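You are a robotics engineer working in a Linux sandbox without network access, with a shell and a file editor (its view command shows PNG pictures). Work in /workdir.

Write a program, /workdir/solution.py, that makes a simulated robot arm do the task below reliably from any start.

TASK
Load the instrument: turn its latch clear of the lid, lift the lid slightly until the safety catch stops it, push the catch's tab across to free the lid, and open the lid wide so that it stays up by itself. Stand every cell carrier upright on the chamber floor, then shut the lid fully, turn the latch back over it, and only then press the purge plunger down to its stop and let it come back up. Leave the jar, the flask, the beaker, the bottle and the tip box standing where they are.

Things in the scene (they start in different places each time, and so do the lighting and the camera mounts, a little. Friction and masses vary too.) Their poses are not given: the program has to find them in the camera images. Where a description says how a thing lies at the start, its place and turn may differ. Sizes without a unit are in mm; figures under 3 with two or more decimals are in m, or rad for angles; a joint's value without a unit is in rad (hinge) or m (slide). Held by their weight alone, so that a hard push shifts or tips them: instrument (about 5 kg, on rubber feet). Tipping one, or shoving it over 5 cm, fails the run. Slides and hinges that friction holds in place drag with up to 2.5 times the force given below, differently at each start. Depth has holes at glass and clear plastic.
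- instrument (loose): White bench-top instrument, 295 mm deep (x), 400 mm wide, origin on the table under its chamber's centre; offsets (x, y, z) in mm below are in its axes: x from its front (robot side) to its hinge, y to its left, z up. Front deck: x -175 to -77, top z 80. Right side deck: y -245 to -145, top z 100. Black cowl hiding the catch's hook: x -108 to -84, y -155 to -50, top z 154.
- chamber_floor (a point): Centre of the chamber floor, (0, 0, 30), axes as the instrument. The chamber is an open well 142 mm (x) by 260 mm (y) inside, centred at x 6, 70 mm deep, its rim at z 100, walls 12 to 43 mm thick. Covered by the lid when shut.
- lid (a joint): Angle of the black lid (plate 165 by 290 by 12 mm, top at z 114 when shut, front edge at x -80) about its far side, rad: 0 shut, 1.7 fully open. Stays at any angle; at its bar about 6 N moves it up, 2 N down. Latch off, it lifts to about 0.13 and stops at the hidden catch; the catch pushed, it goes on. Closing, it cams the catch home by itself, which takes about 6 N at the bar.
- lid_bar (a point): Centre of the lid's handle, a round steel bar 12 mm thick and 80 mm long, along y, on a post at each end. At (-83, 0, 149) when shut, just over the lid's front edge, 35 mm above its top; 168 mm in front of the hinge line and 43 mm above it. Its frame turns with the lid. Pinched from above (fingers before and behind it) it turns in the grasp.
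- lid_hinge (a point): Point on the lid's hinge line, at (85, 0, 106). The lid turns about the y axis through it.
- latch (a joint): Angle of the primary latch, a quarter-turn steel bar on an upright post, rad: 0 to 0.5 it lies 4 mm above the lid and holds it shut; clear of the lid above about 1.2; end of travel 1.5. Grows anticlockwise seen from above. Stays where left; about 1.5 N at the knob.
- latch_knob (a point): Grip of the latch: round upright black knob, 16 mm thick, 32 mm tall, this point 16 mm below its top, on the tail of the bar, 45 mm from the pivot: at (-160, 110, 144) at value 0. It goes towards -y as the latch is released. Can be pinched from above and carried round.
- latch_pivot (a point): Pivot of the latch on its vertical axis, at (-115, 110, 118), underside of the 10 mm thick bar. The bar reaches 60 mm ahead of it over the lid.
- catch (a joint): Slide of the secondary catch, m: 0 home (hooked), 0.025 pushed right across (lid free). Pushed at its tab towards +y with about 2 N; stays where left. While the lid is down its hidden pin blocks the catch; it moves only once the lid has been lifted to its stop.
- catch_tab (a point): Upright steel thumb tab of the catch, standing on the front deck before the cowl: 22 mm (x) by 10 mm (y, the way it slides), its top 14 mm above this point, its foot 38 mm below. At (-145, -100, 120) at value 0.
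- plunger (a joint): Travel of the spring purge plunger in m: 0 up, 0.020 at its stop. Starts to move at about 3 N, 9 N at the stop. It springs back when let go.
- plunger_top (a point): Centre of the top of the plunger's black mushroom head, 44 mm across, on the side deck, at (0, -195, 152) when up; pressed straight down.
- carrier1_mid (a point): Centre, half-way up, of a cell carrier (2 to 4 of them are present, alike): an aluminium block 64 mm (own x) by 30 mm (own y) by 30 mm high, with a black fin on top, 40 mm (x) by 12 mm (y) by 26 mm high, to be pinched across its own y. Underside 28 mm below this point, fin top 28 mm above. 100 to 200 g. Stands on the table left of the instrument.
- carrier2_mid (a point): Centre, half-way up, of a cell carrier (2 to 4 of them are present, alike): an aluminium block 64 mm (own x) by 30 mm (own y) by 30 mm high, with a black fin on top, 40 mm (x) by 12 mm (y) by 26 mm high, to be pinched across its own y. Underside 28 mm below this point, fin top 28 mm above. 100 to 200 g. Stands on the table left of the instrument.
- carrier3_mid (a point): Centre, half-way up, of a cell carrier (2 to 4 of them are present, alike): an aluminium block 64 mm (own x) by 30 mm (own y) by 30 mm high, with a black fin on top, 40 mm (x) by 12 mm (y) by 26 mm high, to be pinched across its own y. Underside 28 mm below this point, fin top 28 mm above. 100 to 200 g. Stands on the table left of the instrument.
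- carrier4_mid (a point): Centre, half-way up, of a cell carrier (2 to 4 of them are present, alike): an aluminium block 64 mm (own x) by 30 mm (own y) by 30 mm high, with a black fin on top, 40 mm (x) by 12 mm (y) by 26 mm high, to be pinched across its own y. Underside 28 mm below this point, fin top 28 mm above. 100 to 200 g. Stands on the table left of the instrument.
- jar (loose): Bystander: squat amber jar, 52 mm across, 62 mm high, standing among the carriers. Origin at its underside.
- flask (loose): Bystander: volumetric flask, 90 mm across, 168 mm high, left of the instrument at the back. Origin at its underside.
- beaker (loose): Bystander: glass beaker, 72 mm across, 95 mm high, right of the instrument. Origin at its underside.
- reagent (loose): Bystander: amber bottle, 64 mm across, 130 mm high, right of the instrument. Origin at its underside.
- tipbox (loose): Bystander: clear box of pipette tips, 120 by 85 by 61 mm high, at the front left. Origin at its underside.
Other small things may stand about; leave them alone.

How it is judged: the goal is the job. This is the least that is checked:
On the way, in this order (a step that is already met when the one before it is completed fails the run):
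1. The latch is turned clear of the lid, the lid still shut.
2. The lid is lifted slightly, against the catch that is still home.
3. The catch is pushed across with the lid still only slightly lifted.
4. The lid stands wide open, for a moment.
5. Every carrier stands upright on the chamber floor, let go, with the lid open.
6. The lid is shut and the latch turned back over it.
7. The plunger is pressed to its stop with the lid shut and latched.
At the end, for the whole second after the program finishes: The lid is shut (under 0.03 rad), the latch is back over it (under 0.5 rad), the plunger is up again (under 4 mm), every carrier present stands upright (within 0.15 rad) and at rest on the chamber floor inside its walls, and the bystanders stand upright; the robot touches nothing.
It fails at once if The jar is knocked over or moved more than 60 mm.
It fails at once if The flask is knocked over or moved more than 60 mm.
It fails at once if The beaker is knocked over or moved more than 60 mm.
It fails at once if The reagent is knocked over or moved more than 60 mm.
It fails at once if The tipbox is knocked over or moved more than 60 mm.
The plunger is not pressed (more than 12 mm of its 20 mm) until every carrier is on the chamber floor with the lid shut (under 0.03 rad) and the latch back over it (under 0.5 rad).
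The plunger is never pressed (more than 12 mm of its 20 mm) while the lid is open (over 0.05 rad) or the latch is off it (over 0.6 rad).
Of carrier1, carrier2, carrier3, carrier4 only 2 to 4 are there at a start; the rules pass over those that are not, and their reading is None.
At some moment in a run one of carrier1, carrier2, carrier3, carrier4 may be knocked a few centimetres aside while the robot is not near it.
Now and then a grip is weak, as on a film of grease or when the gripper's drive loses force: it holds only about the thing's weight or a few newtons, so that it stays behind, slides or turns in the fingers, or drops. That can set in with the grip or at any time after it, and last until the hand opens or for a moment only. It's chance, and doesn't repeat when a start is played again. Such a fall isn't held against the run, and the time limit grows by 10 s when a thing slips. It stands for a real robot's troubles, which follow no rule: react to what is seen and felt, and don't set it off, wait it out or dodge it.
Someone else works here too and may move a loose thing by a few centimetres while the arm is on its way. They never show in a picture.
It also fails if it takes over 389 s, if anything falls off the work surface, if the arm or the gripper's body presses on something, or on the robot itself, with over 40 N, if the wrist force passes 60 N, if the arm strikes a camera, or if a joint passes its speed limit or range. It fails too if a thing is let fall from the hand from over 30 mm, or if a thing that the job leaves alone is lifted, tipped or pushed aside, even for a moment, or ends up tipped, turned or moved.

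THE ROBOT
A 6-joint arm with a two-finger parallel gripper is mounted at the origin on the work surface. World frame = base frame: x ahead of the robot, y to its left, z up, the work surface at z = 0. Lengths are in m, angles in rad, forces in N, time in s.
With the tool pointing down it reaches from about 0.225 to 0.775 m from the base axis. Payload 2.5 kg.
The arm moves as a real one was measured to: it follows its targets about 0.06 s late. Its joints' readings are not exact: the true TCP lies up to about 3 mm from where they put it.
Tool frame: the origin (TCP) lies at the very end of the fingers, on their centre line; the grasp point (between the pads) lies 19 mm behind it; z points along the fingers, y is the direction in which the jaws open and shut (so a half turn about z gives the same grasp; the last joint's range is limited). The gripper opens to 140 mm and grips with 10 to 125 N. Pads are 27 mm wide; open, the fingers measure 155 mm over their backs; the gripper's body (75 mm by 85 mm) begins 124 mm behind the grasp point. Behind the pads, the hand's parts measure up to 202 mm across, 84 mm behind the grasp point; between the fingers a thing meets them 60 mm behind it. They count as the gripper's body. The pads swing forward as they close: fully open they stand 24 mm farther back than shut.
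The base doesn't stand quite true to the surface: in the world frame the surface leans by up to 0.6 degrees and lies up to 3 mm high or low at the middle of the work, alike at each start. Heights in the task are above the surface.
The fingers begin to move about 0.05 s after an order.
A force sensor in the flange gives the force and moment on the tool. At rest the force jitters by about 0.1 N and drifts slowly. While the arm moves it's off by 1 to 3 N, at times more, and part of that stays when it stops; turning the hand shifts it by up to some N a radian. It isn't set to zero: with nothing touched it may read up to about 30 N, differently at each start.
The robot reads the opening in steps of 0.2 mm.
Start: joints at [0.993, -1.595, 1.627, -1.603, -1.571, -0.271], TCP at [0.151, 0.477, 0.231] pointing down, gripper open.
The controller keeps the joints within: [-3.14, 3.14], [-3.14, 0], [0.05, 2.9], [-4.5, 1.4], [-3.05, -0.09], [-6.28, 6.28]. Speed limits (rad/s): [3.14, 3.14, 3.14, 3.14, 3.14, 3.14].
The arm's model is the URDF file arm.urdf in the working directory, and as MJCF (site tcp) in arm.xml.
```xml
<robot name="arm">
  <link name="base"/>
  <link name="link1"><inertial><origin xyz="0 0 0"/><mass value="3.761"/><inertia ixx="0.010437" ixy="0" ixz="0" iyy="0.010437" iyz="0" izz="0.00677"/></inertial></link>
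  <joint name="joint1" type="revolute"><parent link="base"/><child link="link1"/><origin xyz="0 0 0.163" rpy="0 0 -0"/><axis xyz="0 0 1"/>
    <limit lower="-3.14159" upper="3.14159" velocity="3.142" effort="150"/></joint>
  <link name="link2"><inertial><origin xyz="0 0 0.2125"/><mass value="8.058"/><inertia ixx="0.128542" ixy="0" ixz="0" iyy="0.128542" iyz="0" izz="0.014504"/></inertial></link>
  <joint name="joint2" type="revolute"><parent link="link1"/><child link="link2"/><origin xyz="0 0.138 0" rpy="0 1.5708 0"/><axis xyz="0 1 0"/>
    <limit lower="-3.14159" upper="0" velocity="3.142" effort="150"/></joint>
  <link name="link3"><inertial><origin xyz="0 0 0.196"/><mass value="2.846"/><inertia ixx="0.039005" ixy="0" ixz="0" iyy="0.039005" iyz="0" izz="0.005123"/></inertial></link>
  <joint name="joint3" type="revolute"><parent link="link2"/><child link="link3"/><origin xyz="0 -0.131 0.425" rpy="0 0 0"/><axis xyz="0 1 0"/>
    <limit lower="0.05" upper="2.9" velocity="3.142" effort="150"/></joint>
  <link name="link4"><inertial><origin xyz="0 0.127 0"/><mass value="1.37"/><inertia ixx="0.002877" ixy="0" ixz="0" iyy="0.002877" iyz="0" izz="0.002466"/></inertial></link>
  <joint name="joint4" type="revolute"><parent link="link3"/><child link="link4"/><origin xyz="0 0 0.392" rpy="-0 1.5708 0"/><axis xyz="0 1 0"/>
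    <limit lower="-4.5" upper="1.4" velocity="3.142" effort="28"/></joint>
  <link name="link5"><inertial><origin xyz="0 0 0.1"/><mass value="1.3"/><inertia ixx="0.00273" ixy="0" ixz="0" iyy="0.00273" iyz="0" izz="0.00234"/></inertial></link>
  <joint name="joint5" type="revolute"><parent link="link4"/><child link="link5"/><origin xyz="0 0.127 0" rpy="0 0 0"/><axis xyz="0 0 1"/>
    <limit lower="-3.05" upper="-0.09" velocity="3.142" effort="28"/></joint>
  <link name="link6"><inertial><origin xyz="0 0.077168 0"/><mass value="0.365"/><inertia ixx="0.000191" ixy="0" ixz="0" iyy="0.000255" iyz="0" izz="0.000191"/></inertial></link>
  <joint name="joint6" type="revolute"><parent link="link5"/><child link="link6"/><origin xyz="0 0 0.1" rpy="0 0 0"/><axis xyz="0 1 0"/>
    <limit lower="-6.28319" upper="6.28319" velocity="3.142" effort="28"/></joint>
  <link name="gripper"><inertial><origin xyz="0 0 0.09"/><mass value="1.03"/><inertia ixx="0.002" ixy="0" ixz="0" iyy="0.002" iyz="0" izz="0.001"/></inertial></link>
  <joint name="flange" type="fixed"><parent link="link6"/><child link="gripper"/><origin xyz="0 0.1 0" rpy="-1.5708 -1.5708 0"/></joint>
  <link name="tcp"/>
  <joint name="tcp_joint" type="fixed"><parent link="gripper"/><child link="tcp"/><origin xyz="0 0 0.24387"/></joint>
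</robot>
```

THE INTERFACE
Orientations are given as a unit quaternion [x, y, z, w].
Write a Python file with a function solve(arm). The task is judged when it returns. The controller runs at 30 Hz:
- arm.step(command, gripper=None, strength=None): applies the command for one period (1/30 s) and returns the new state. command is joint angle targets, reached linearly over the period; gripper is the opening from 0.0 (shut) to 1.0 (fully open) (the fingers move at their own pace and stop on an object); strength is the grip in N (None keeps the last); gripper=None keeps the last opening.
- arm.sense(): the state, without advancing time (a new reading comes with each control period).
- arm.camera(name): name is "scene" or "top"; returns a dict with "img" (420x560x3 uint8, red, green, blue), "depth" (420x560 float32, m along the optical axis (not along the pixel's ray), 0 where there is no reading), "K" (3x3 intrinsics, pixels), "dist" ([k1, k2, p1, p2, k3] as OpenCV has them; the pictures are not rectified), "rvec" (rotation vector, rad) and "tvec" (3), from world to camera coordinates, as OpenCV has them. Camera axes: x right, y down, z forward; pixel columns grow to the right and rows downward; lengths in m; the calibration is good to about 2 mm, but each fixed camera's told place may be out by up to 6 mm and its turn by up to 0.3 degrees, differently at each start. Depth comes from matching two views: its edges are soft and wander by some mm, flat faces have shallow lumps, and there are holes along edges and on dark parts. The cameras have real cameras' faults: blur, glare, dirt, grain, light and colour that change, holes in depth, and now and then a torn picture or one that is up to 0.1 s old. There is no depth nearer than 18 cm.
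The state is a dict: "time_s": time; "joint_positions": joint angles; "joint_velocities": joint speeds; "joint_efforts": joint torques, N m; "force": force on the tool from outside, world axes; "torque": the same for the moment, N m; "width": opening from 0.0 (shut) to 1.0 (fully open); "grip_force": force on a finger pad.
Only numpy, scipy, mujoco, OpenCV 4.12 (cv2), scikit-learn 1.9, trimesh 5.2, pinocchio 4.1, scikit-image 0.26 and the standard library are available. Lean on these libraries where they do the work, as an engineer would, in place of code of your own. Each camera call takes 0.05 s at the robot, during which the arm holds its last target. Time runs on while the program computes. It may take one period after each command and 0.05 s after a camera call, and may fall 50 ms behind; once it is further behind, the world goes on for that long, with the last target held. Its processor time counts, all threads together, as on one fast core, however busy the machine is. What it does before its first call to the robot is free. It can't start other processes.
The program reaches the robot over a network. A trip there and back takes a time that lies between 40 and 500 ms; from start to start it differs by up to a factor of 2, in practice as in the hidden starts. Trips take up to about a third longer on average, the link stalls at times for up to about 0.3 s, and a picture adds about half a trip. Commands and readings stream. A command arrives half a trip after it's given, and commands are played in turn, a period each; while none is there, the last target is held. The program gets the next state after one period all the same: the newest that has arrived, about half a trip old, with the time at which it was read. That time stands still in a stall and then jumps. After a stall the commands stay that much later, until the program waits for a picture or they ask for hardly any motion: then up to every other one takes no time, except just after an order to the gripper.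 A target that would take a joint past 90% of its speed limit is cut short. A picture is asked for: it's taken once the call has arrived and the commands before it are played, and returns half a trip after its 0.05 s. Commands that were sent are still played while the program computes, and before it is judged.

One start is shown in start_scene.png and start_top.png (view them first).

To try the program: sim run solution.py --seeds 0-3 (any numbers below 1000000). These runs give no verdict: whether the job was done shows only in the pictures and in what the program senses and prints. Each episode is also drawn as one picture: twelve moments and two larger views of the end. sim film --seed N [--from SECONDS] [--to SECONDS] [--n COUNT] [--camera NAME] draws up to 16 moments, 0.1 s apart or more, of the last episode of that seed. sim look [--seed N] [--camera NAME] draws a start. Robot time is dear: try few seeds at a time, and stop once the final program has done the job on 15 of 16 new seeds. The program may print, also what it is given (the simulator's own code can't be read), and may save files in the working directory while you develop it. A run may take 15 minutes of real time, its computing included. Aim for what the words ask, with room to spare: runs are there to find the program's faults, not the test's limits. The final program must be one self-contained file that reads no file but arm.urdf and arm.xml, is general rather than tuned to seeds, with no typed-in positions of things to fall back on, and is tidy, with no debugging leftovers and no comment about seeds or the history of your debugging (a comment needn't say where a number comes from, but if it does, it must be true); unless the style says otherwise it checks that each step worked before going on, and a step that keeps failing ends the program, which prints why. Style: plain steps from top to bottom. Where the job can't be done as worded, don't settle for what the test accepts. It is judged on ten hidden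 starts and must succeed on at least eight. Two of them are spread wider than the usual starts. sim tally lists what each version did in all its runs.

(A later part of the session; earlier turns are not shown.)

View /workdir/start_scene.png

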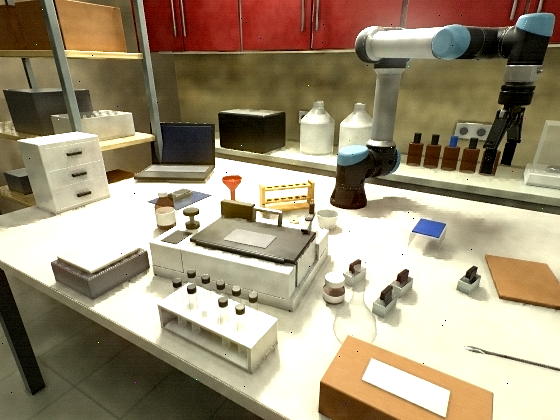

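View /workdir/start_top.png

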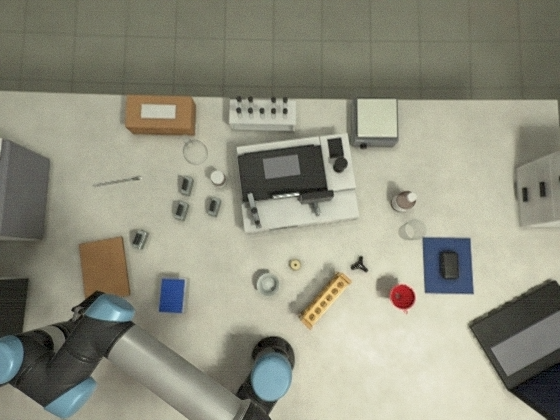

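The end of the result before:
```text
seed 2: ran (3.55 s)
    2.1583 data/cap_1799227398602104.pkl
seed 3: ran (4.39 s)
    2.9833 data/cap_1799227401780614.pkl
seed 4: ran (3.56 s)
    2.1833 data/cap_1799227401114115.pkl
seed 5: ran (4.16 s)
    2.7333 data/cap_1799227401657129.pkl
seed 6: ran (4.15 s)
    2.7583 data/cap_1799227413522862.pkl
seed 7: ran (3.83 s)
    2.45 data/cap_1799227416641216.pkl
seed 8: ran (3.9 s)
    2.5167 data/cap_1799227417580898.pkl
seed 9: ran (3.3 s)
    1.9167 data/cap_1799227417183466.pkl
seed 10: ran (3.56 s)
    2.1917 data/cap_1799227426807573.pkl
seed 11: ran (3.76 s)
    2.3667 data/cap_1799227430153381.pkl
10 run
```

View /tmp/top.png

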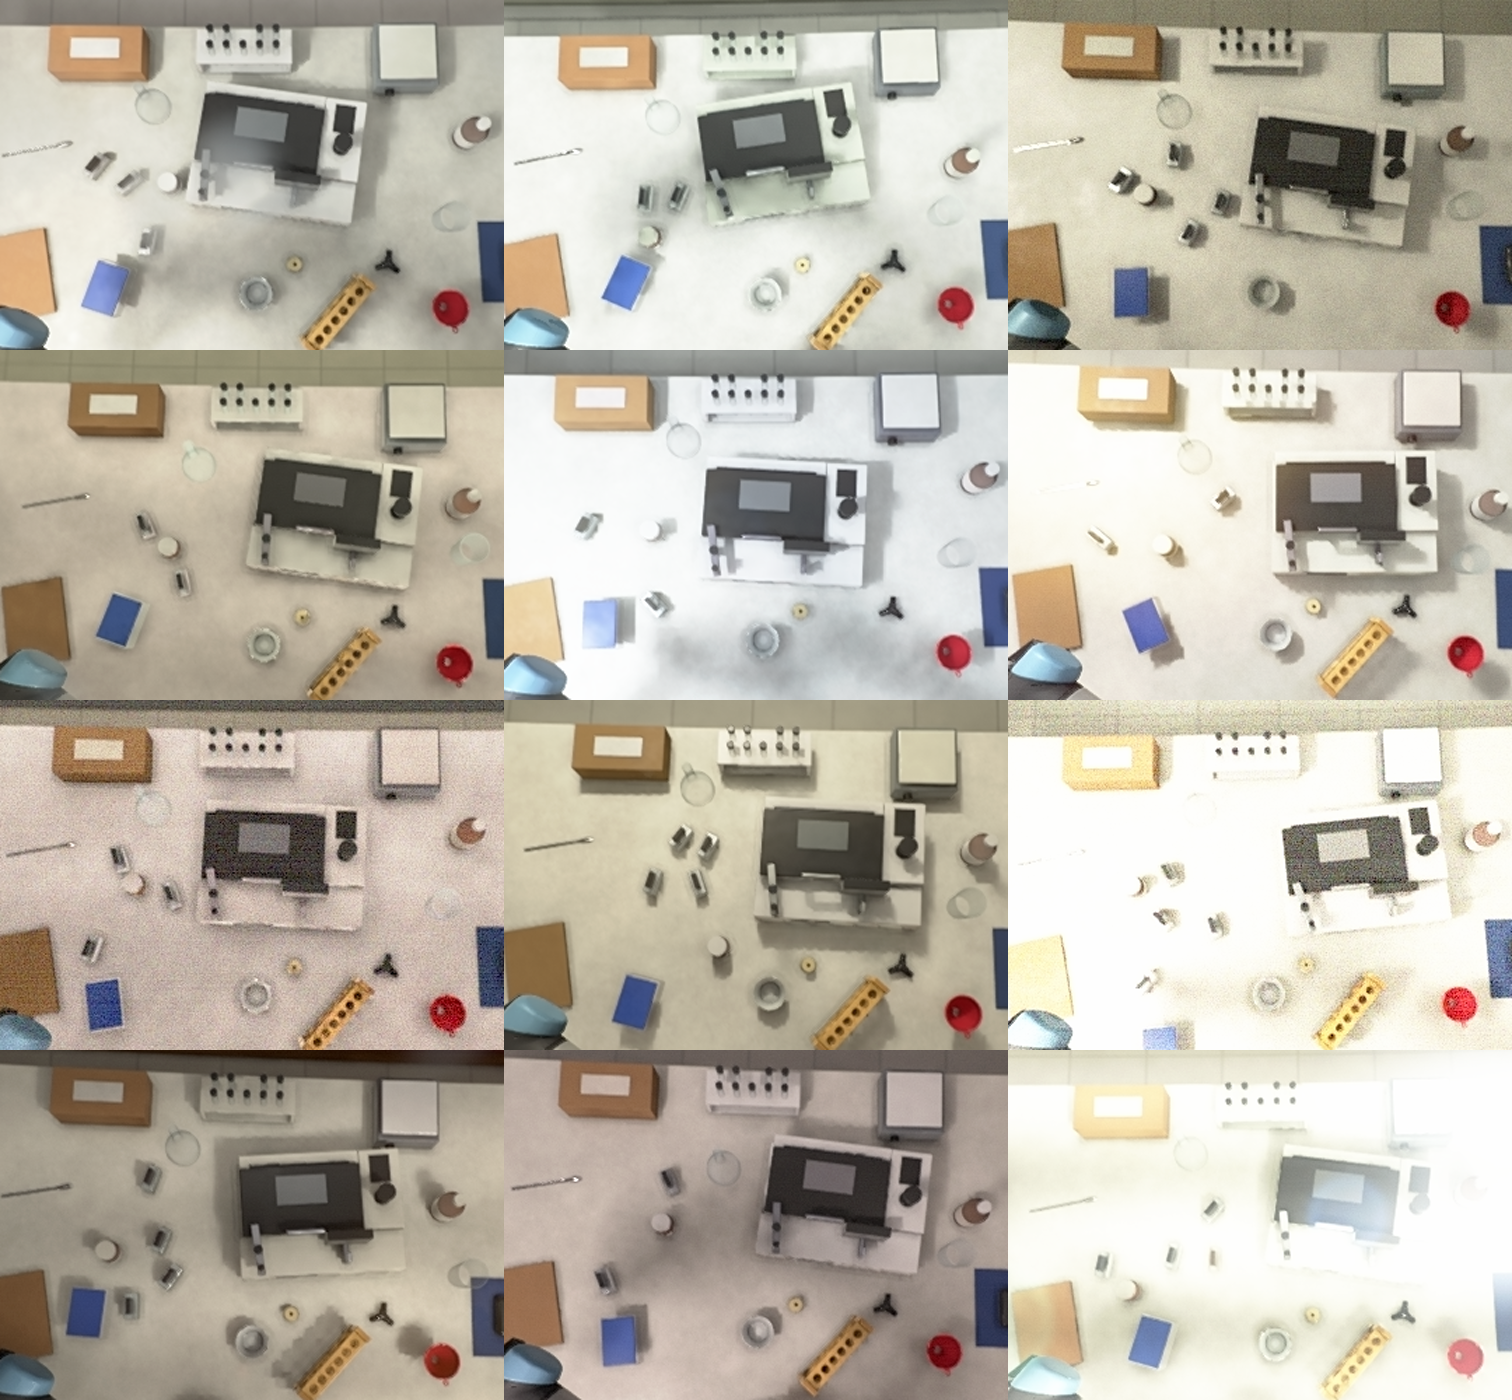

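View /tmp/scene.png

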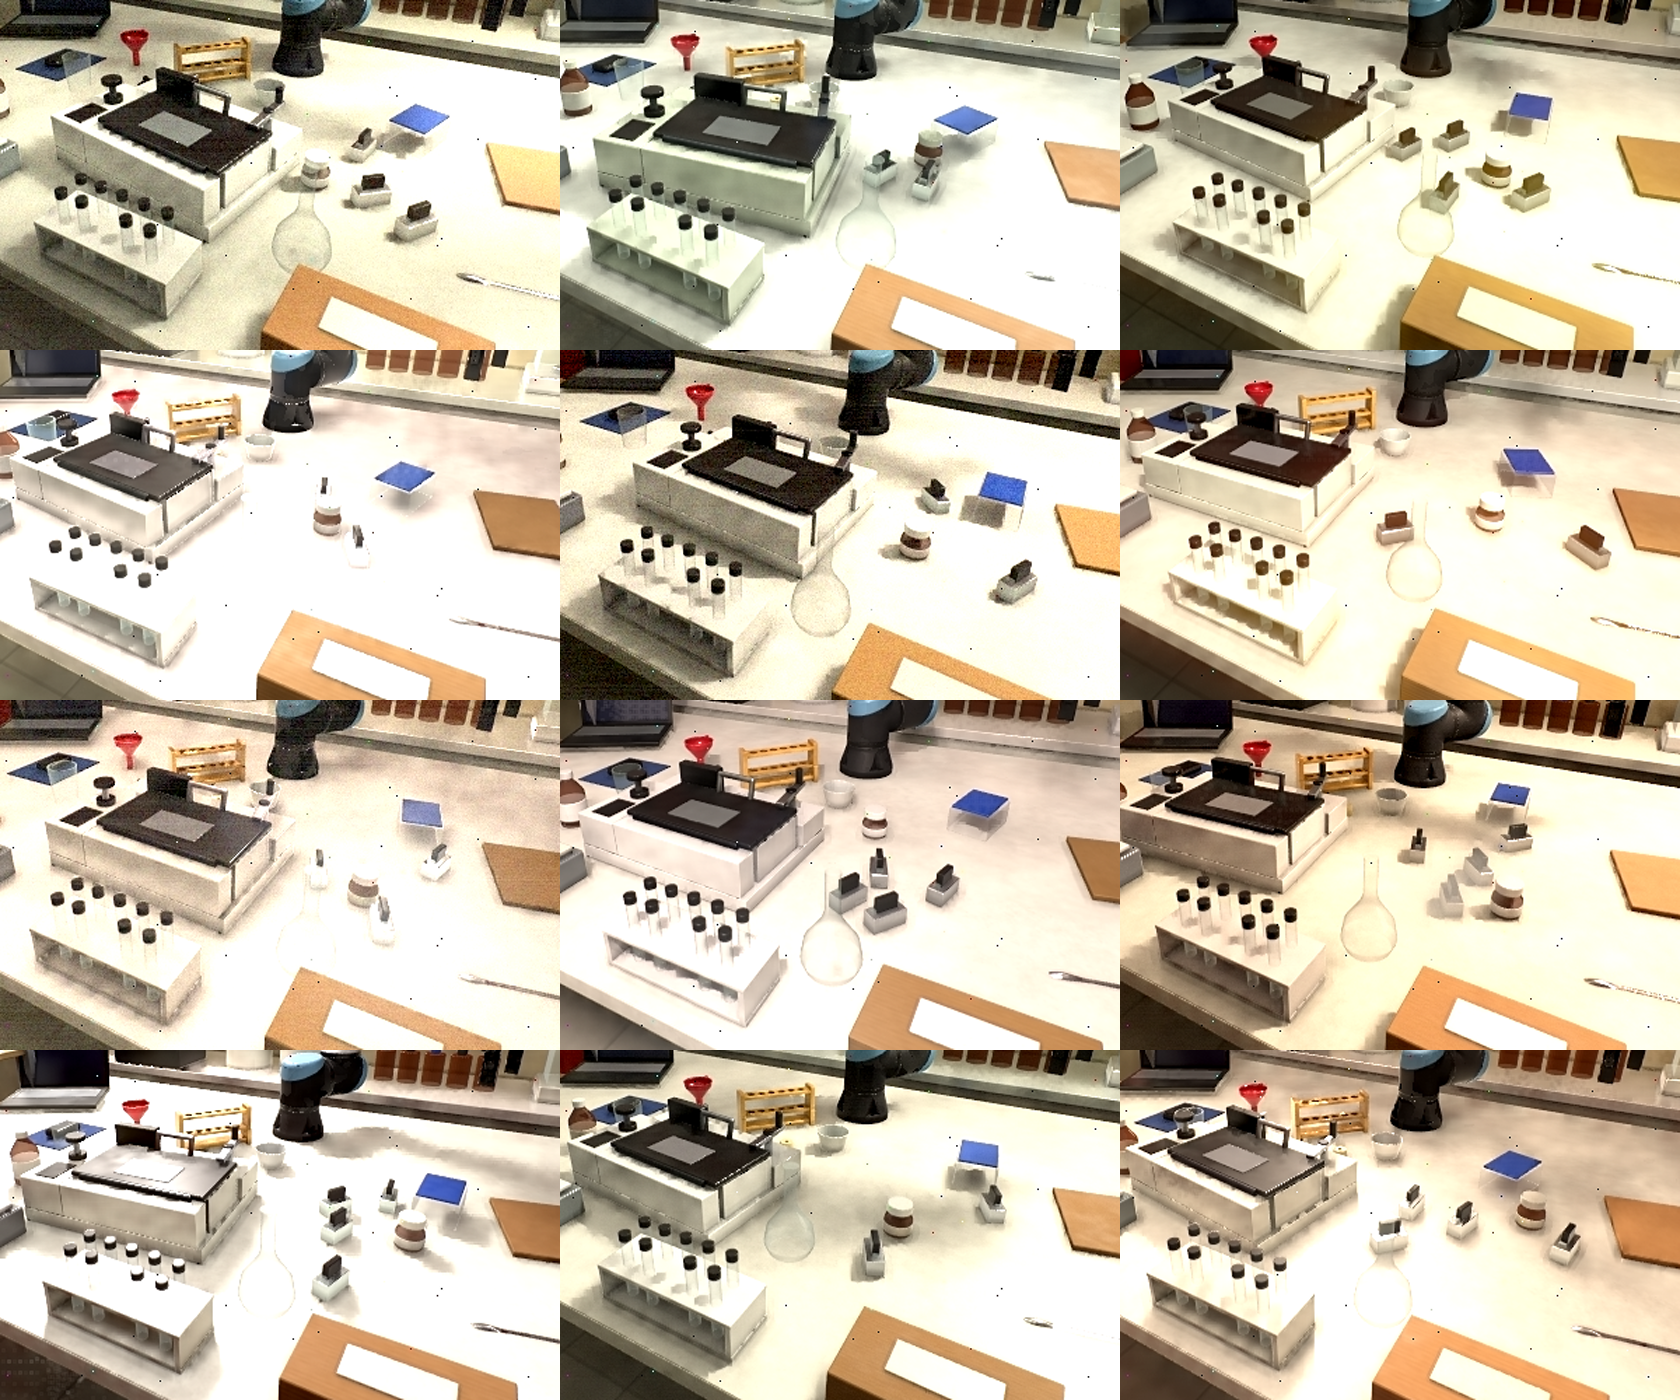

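```bash
cd /workdir; cat > v3.py <<'E'
import numpy as np, pickle, cv2, glob, sys, warnings
warnings.simplefilter('ignore')
fs=sorted(glob.glob('data/cap_*'))
def cloud(f,D):
    R=cv2.Rodrigues(f['rvec'])[0]
    u,v=np.meshgrid(np.arange(560),np.arange(420))
    n=cv2.undistortPoints(np.stack([u,v],-1).reshape(-1,1,2).astype(float),f['K'],f['dist']).reshape(420,560,2)
    return (np.dstack([n,np.ones((420,560))])*D[...,None]-f['tvec'])@R
T=[];S=[]
for f in fs:
    d=pickle.load(open(f,'rb'))
    for c in ('top','scene'):
        Ds=np.array([x['depth'] for x in d[c]]); Ds[Ds==0]=np.nan
        D=np.nanmedian(Ds,0); P=cloud(d[c][0],D)
        m=(P[...,0]>.15)&(P[...,0]<.8)&(abs(P[...,1])<.6)&(abs(P[...,2])<.025)
        p=P[m]; A=np.c_[p[:,0]-.5,p[:,1],np.ones(len(p))]; k=np.ones(len(p),bool)
        for t in (.01,.006,.004,.004):
            w=np.linalg.lstsq(A[k],p[k,2],rcond=None)[0]; r=p[:,2]-A@w; k=abs(r)<t
        print(c,np.round(w*1000,1),'res',r[k].std().round(4),'temporal',np.nanmedian(np.nanstd(Ds,0)[m]).round(4),end=' | ')
        z=P[...,2]-((P[...,0]-.5)*w[0]+P[...,1]*w[1]+w[2])
        col=cv2.applyColorMap((np.clip((np.nan_to_num(z)+.01)/.08,0,1)*255).astype(np.uint8),cv2.COLORMAP_TURBO); col[np.isnan(z)]=0
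        if c=='top': T.append(cv2.resize(col[130:290,115:255],None,fx=3,fy=3,interpolation=0))
        else: S.append(cv2.resize(col[220:350,315:475],None,fx=3,fy=3,interpolation=0))
    print()
cv2.imwrite('/tmp/top.png',np.vstack([np.hstack(T[i:i+4]) for i in range(0,12,4)]))
cv2.imwrite('/tmp/scene.png',np.vstack([np.hstack(S[i:i+4]) for i in range(0,12,4)]))
d=pickle.load(open(fs[0],'rb'));T=[]
for x in d['top']:
    z=cloud(x,x['depth'])[...,2]
    col=cv2.applyColorMap((np.clip((z+.01)/.08,0,1)*255).astype(np.uint8),cv2.COLORMAP_TURBO); col[x['depth']==0]=0
    T.append(cv2.resize(col[175:270,130:215],None,fx=6,fy=6,interpolation=0))
cv2.imwrite('/tmp/a.png',np.vstack([np.hstack(T[i:i+3]) for i in (0,3)]))
E
python v3.py
```

View /tmp/top.png

View /tmp/a.png

```text
top [-7.   7.7  1.7] res 0.0018 temporal 0.0023 | scene [-10.8  10.7   5.4] res 0.0014 temporal 0.002 | 
top [-8.4 11.3  0.4] res 0.0018 temporal 0.0024 | scene [-5.1  8.9 -4.8] res 0.0015 temporal 0.0019 | 
top [-2.9  6.7  0.5] res 0.0019 temporal 0.0022 | scene [-6.7 11.3 -7.4] res 0.0015 temporal 0.0018 | 
top [-7.9  5.6 -4.9] res 0.0018 temporal 0.0022 | scene [-10.4   7.3   2.4] res 0.0016 temporal 0.0018 | 
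top [-6.2  7.   0.2] res 0.0018 temporal 0.0021 | scene [-9.2  4.5  1.5] res 0.0015 temporal 0.0018 | 
top [-5.9  3.1  3.1] res 0.0019 temporal 0.0022 | scene [-4.4  4.4 -2.1] res 0.0015 temporal 0.0018 | 
top [-5.8  2.1 -5. ] res 0.0018 temporal 0.0022 | scene [-4.3  6.4  0.8] res 0.0015 temporal 0.0018 | 
top [-2.5  5.5  0.8] res 0.0018 temporal 0.0021 | scene [-9.5  6.9  0.1] res 0.0015 temporal 0.0017 | 
top [-4.5  5.6 -6.6] res 0.0019 temporal 0.0022 | scene [-4.4 10.2 -3. ] res 0.0015 temporal 0.0018 | 
top [-6.6  6.5 -2.6] res 0.0018 temporal 0.0022 | scene [-3.5  1.7  0.3] res 0.0015 temporal 0.0018 | 
top [-7.9 10.3 -5.1] res 0.0019 temporal 0.0022 | scene [-2.5  7.6 -0.8] res 0.0015 temporal 0.0018 | 
top [-9.1  5.4  1.9] res 0.0019 temporal 0.0022 | scene [-9.3  5.2  1.4] res 0.0015 temporal 0.0018 |
```

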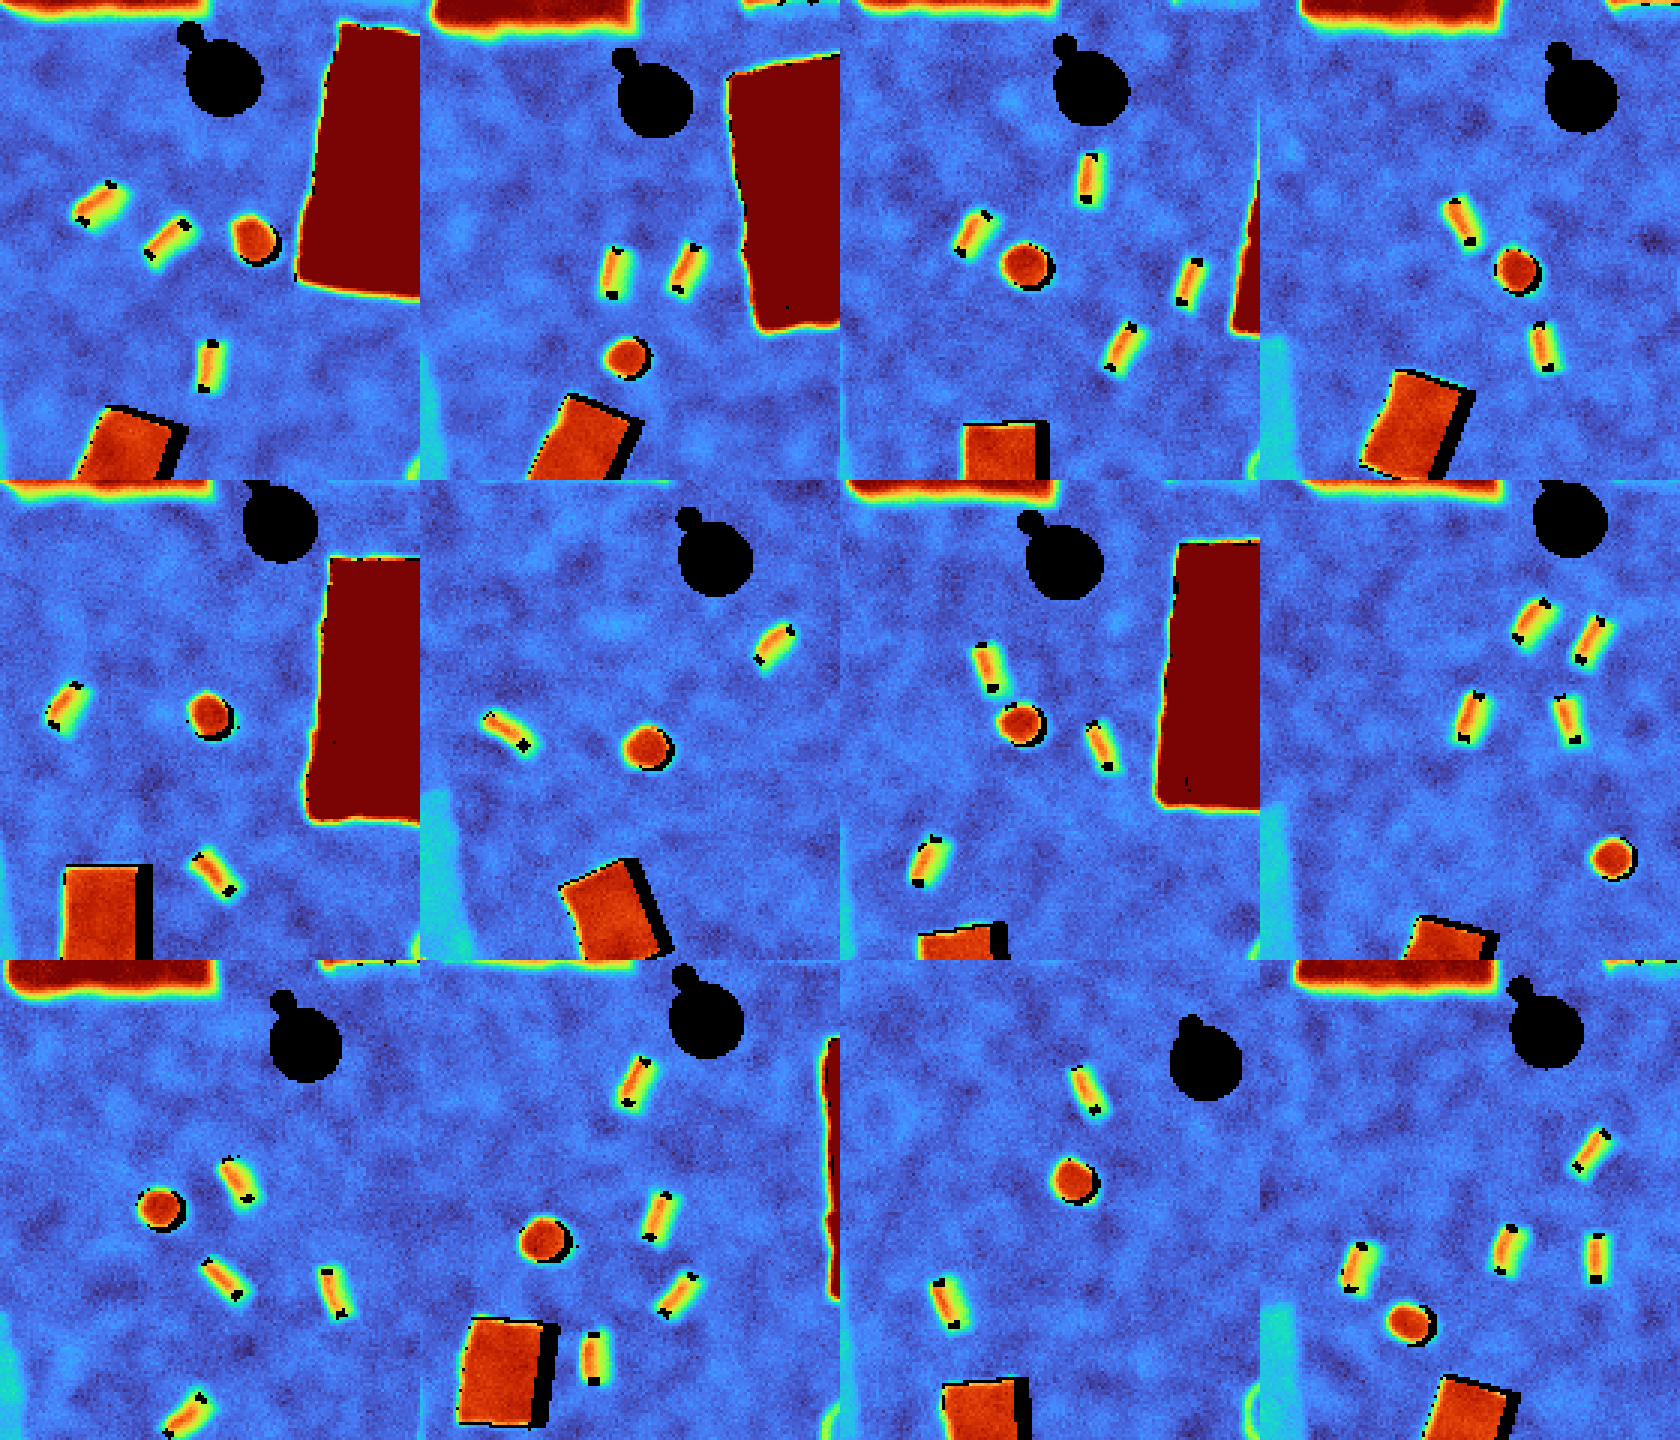

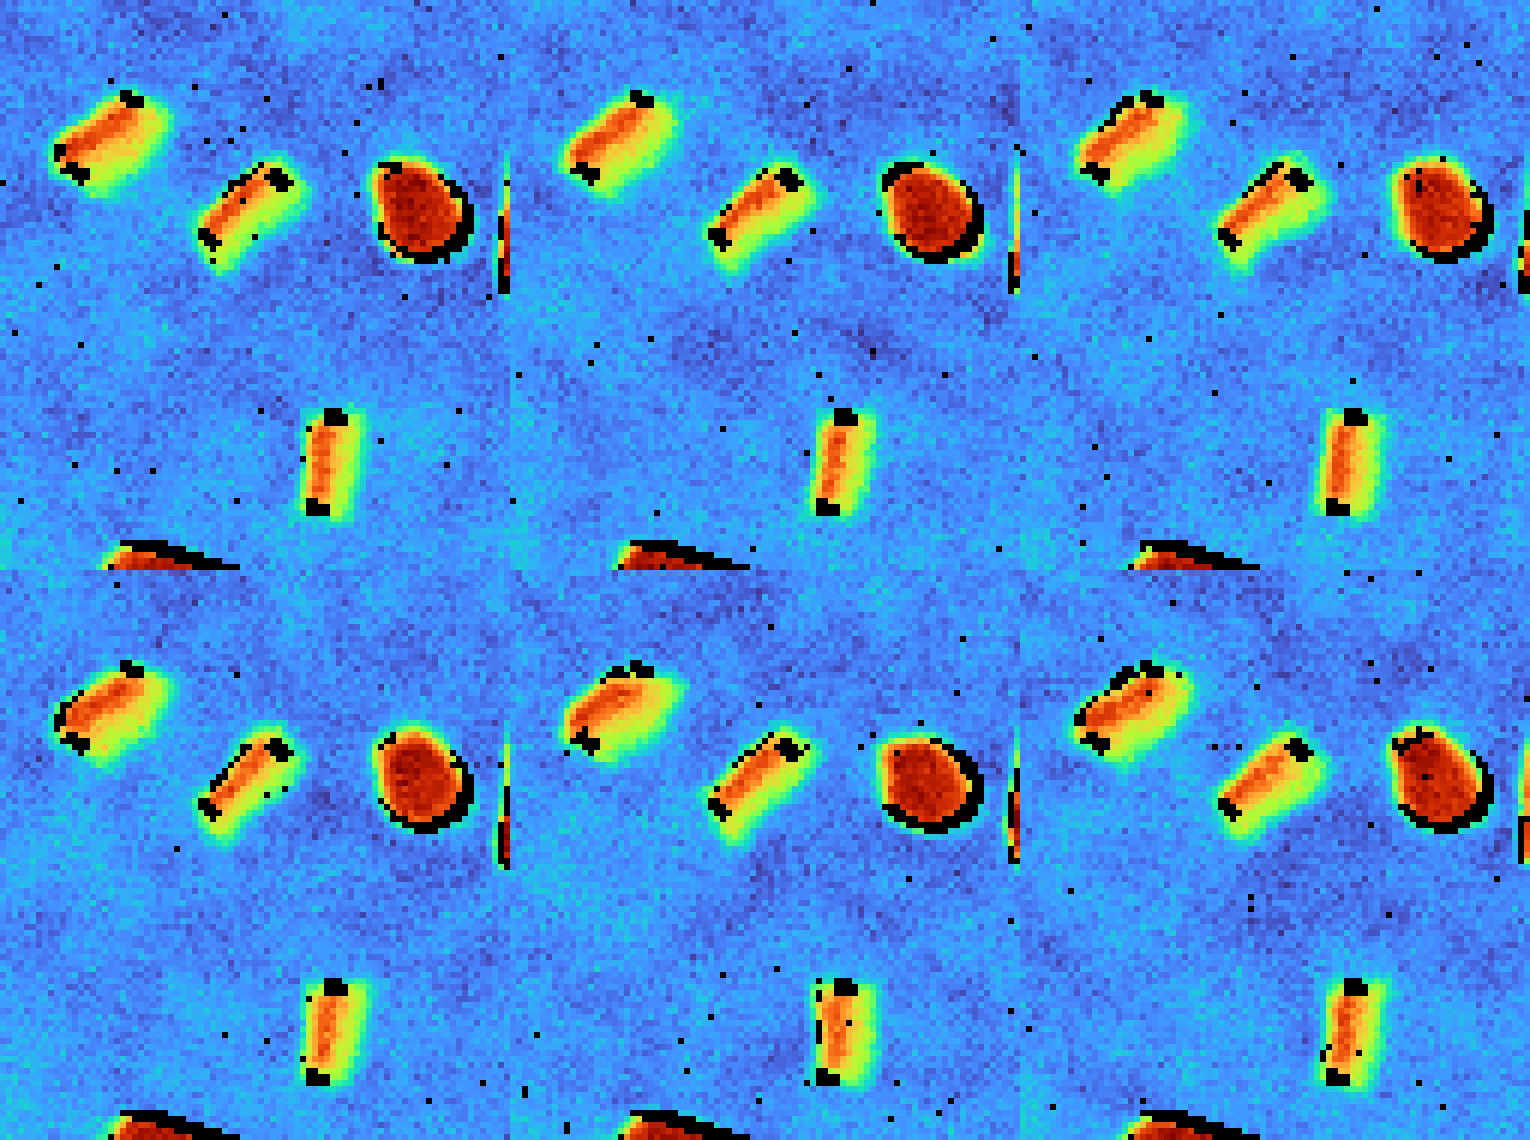

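```bash
cd /workdir; cat > p0.py <<'E'
import numpy as np, pickle, cv2, glob, sys, warnings, time
from scipy.spatial.transform import Rotation as Rot
from scipy import ndimage
warnings.simplefilter('ignore')
fs=sorted(glob.glob('data/cap_*'))
def cloud(f,D):
    R=cv2.Rodrigues(f['rvec'])[0]
    u,v=np.meshgrid(np.arange(560),np.arange(420))
    n=cv2.undistortPoints(np.stack([u,v],-1).reshape(-1,1,2).astype(float),f['K'],f['dist']).reshape(420,560,2)
    return (np.dstack([n,np.ones((420,560))])*D[...,None]-f['tvec'])@R
acc={'top':[],'scene':[]};cols=[]
for f in fs:
    d=pickle.load(open(f,'rb'))
    for c in ('top','scene'):
        Ds=np.array([x['depth'] for x in d[c]]); Ds[Ds==0]=np.nan
        D=np.nanmedian(Ds,0); P=cloud(d[c][0],D)
        m=(P[...,0]>.15)&(P[...,0]<.8)&(abs(P[...,1])<.6)&(abs(P[...,2])<.025)
        p=P[m]; A=np.c_[p[:,0]-.5,p[:,1],np.ones(len(p))]; k=np.ones(len(p),bool)
        for t in (.01,.006,.004,.004):
            w=np.linalg.lstsq(A[k],p[k,2],rcond=None)[0]; r=p[:,2]-A@w; k=abs(r)<t
        P[...,2]-=((P[...,0]-.5)*w[0]+P[...,1]*w[1]+w[2])
        if c=='top':
            m=(P[...,2]>.07)&(P[...,2]<.17)
            L,n=ndimage.label(ndimage.binary_opening(m,iterations=2))
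            best=max(range(1,n+1),key=lambda i:((L==i)&(abs(P[...,1])<.4)&(P[...,0]>.2)).sum())
            (cx,cy),(a,b),ang=cv2.minAreaRect(P[L==best][:,:2].astype(np.float32))
            yaw=np.radians((ang+45)%90-45); R=Rot.from_euler('z',yaw).as_matrix()
            o=np.array([cx,cy,0])-R@[-.0275,-.045,0]
            print(o.round(3),round(yaw,3),round(a,3),round(b,3))
            cols.append(np.median([x['img'] for x in d[c]],0).reshape(-1,3))
        acc[c].append(((P-o)@R).reshape(-1,3))
out=[]
for c in acc:
    p=np.vstack(acc[c]); ok=np.isfinite(p[:,2])&(abs(p[:,0])<.2)&(p[:,1]>-.27)&(p[:,1]<.18); p=p[ok]
    im=np.zeros((800,900,3),np.uint8)
    i=((.2-p[:,0])*2000).astype(int); j=((.18-p[:,1])*2000).astype(int)
    col=cv2.applyColorMap((np.clip((p[:,2]-.06)/.11,0,1)*255).astype(np.uint8)[:,None],cv2.COLORMAP_TURBO)[:,0]
    for a in np.argsort(p[:,2]): cv2.circle(im,(int(j[a]),int(i[a])),2,col[a].tolist(),-1)
    for g in range(-200,200,50):
        cv2.line(im,(0,400-2*g),(900,400-2*g),(255,255,255),1); cv2.putText(im,str(g),(0,398-2*g),0,.5,(255,255,255))
    for g in range(-250,200,50):
        cv2.line(im,(360-2*g,0),(360-2*g,800),(255,255,255),1); cv2.putText(im,str(g),(362-2*g,15),0,.5,(255,255,255))
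    out.append(im)
cv2.imwrite('/tmp/a.png',np.hstack(out))
E
python p0.py
```

View /tmp/a.png

```text
[0.634 0.005 0.   ] -0.152 0.404 0.303
[0.621 0.028 0.   ] 0.141 0.306 0.406
[ 0.582 -0.098  0.   ] -0.127 0.404 0.305
[ 0.603 -0.115  0.   ] -0.132 0.401 0.309
[0.574 0.009 0.   ] -0.077 0.401 0.305
[ 0.586 -0.126  0.   ] 0.026 0.303 0.407
[ 0.606 -0.003  0.   ] -0.045 0.404 0.308
[ 0.605 -0.105  0.   ] -0.033 0.398 0.306
[ 0.592 -0.175  0.   ] 0.081 0.304 0.407
[ 0.598 -0.098  0.   ] 0.072 0.307 0.405
[ 0.611 -0.148  0.   ] -0.118 0.406 0.31
[ 0.604 -0.139  0.   ] -0.145 0.403 0.303
```

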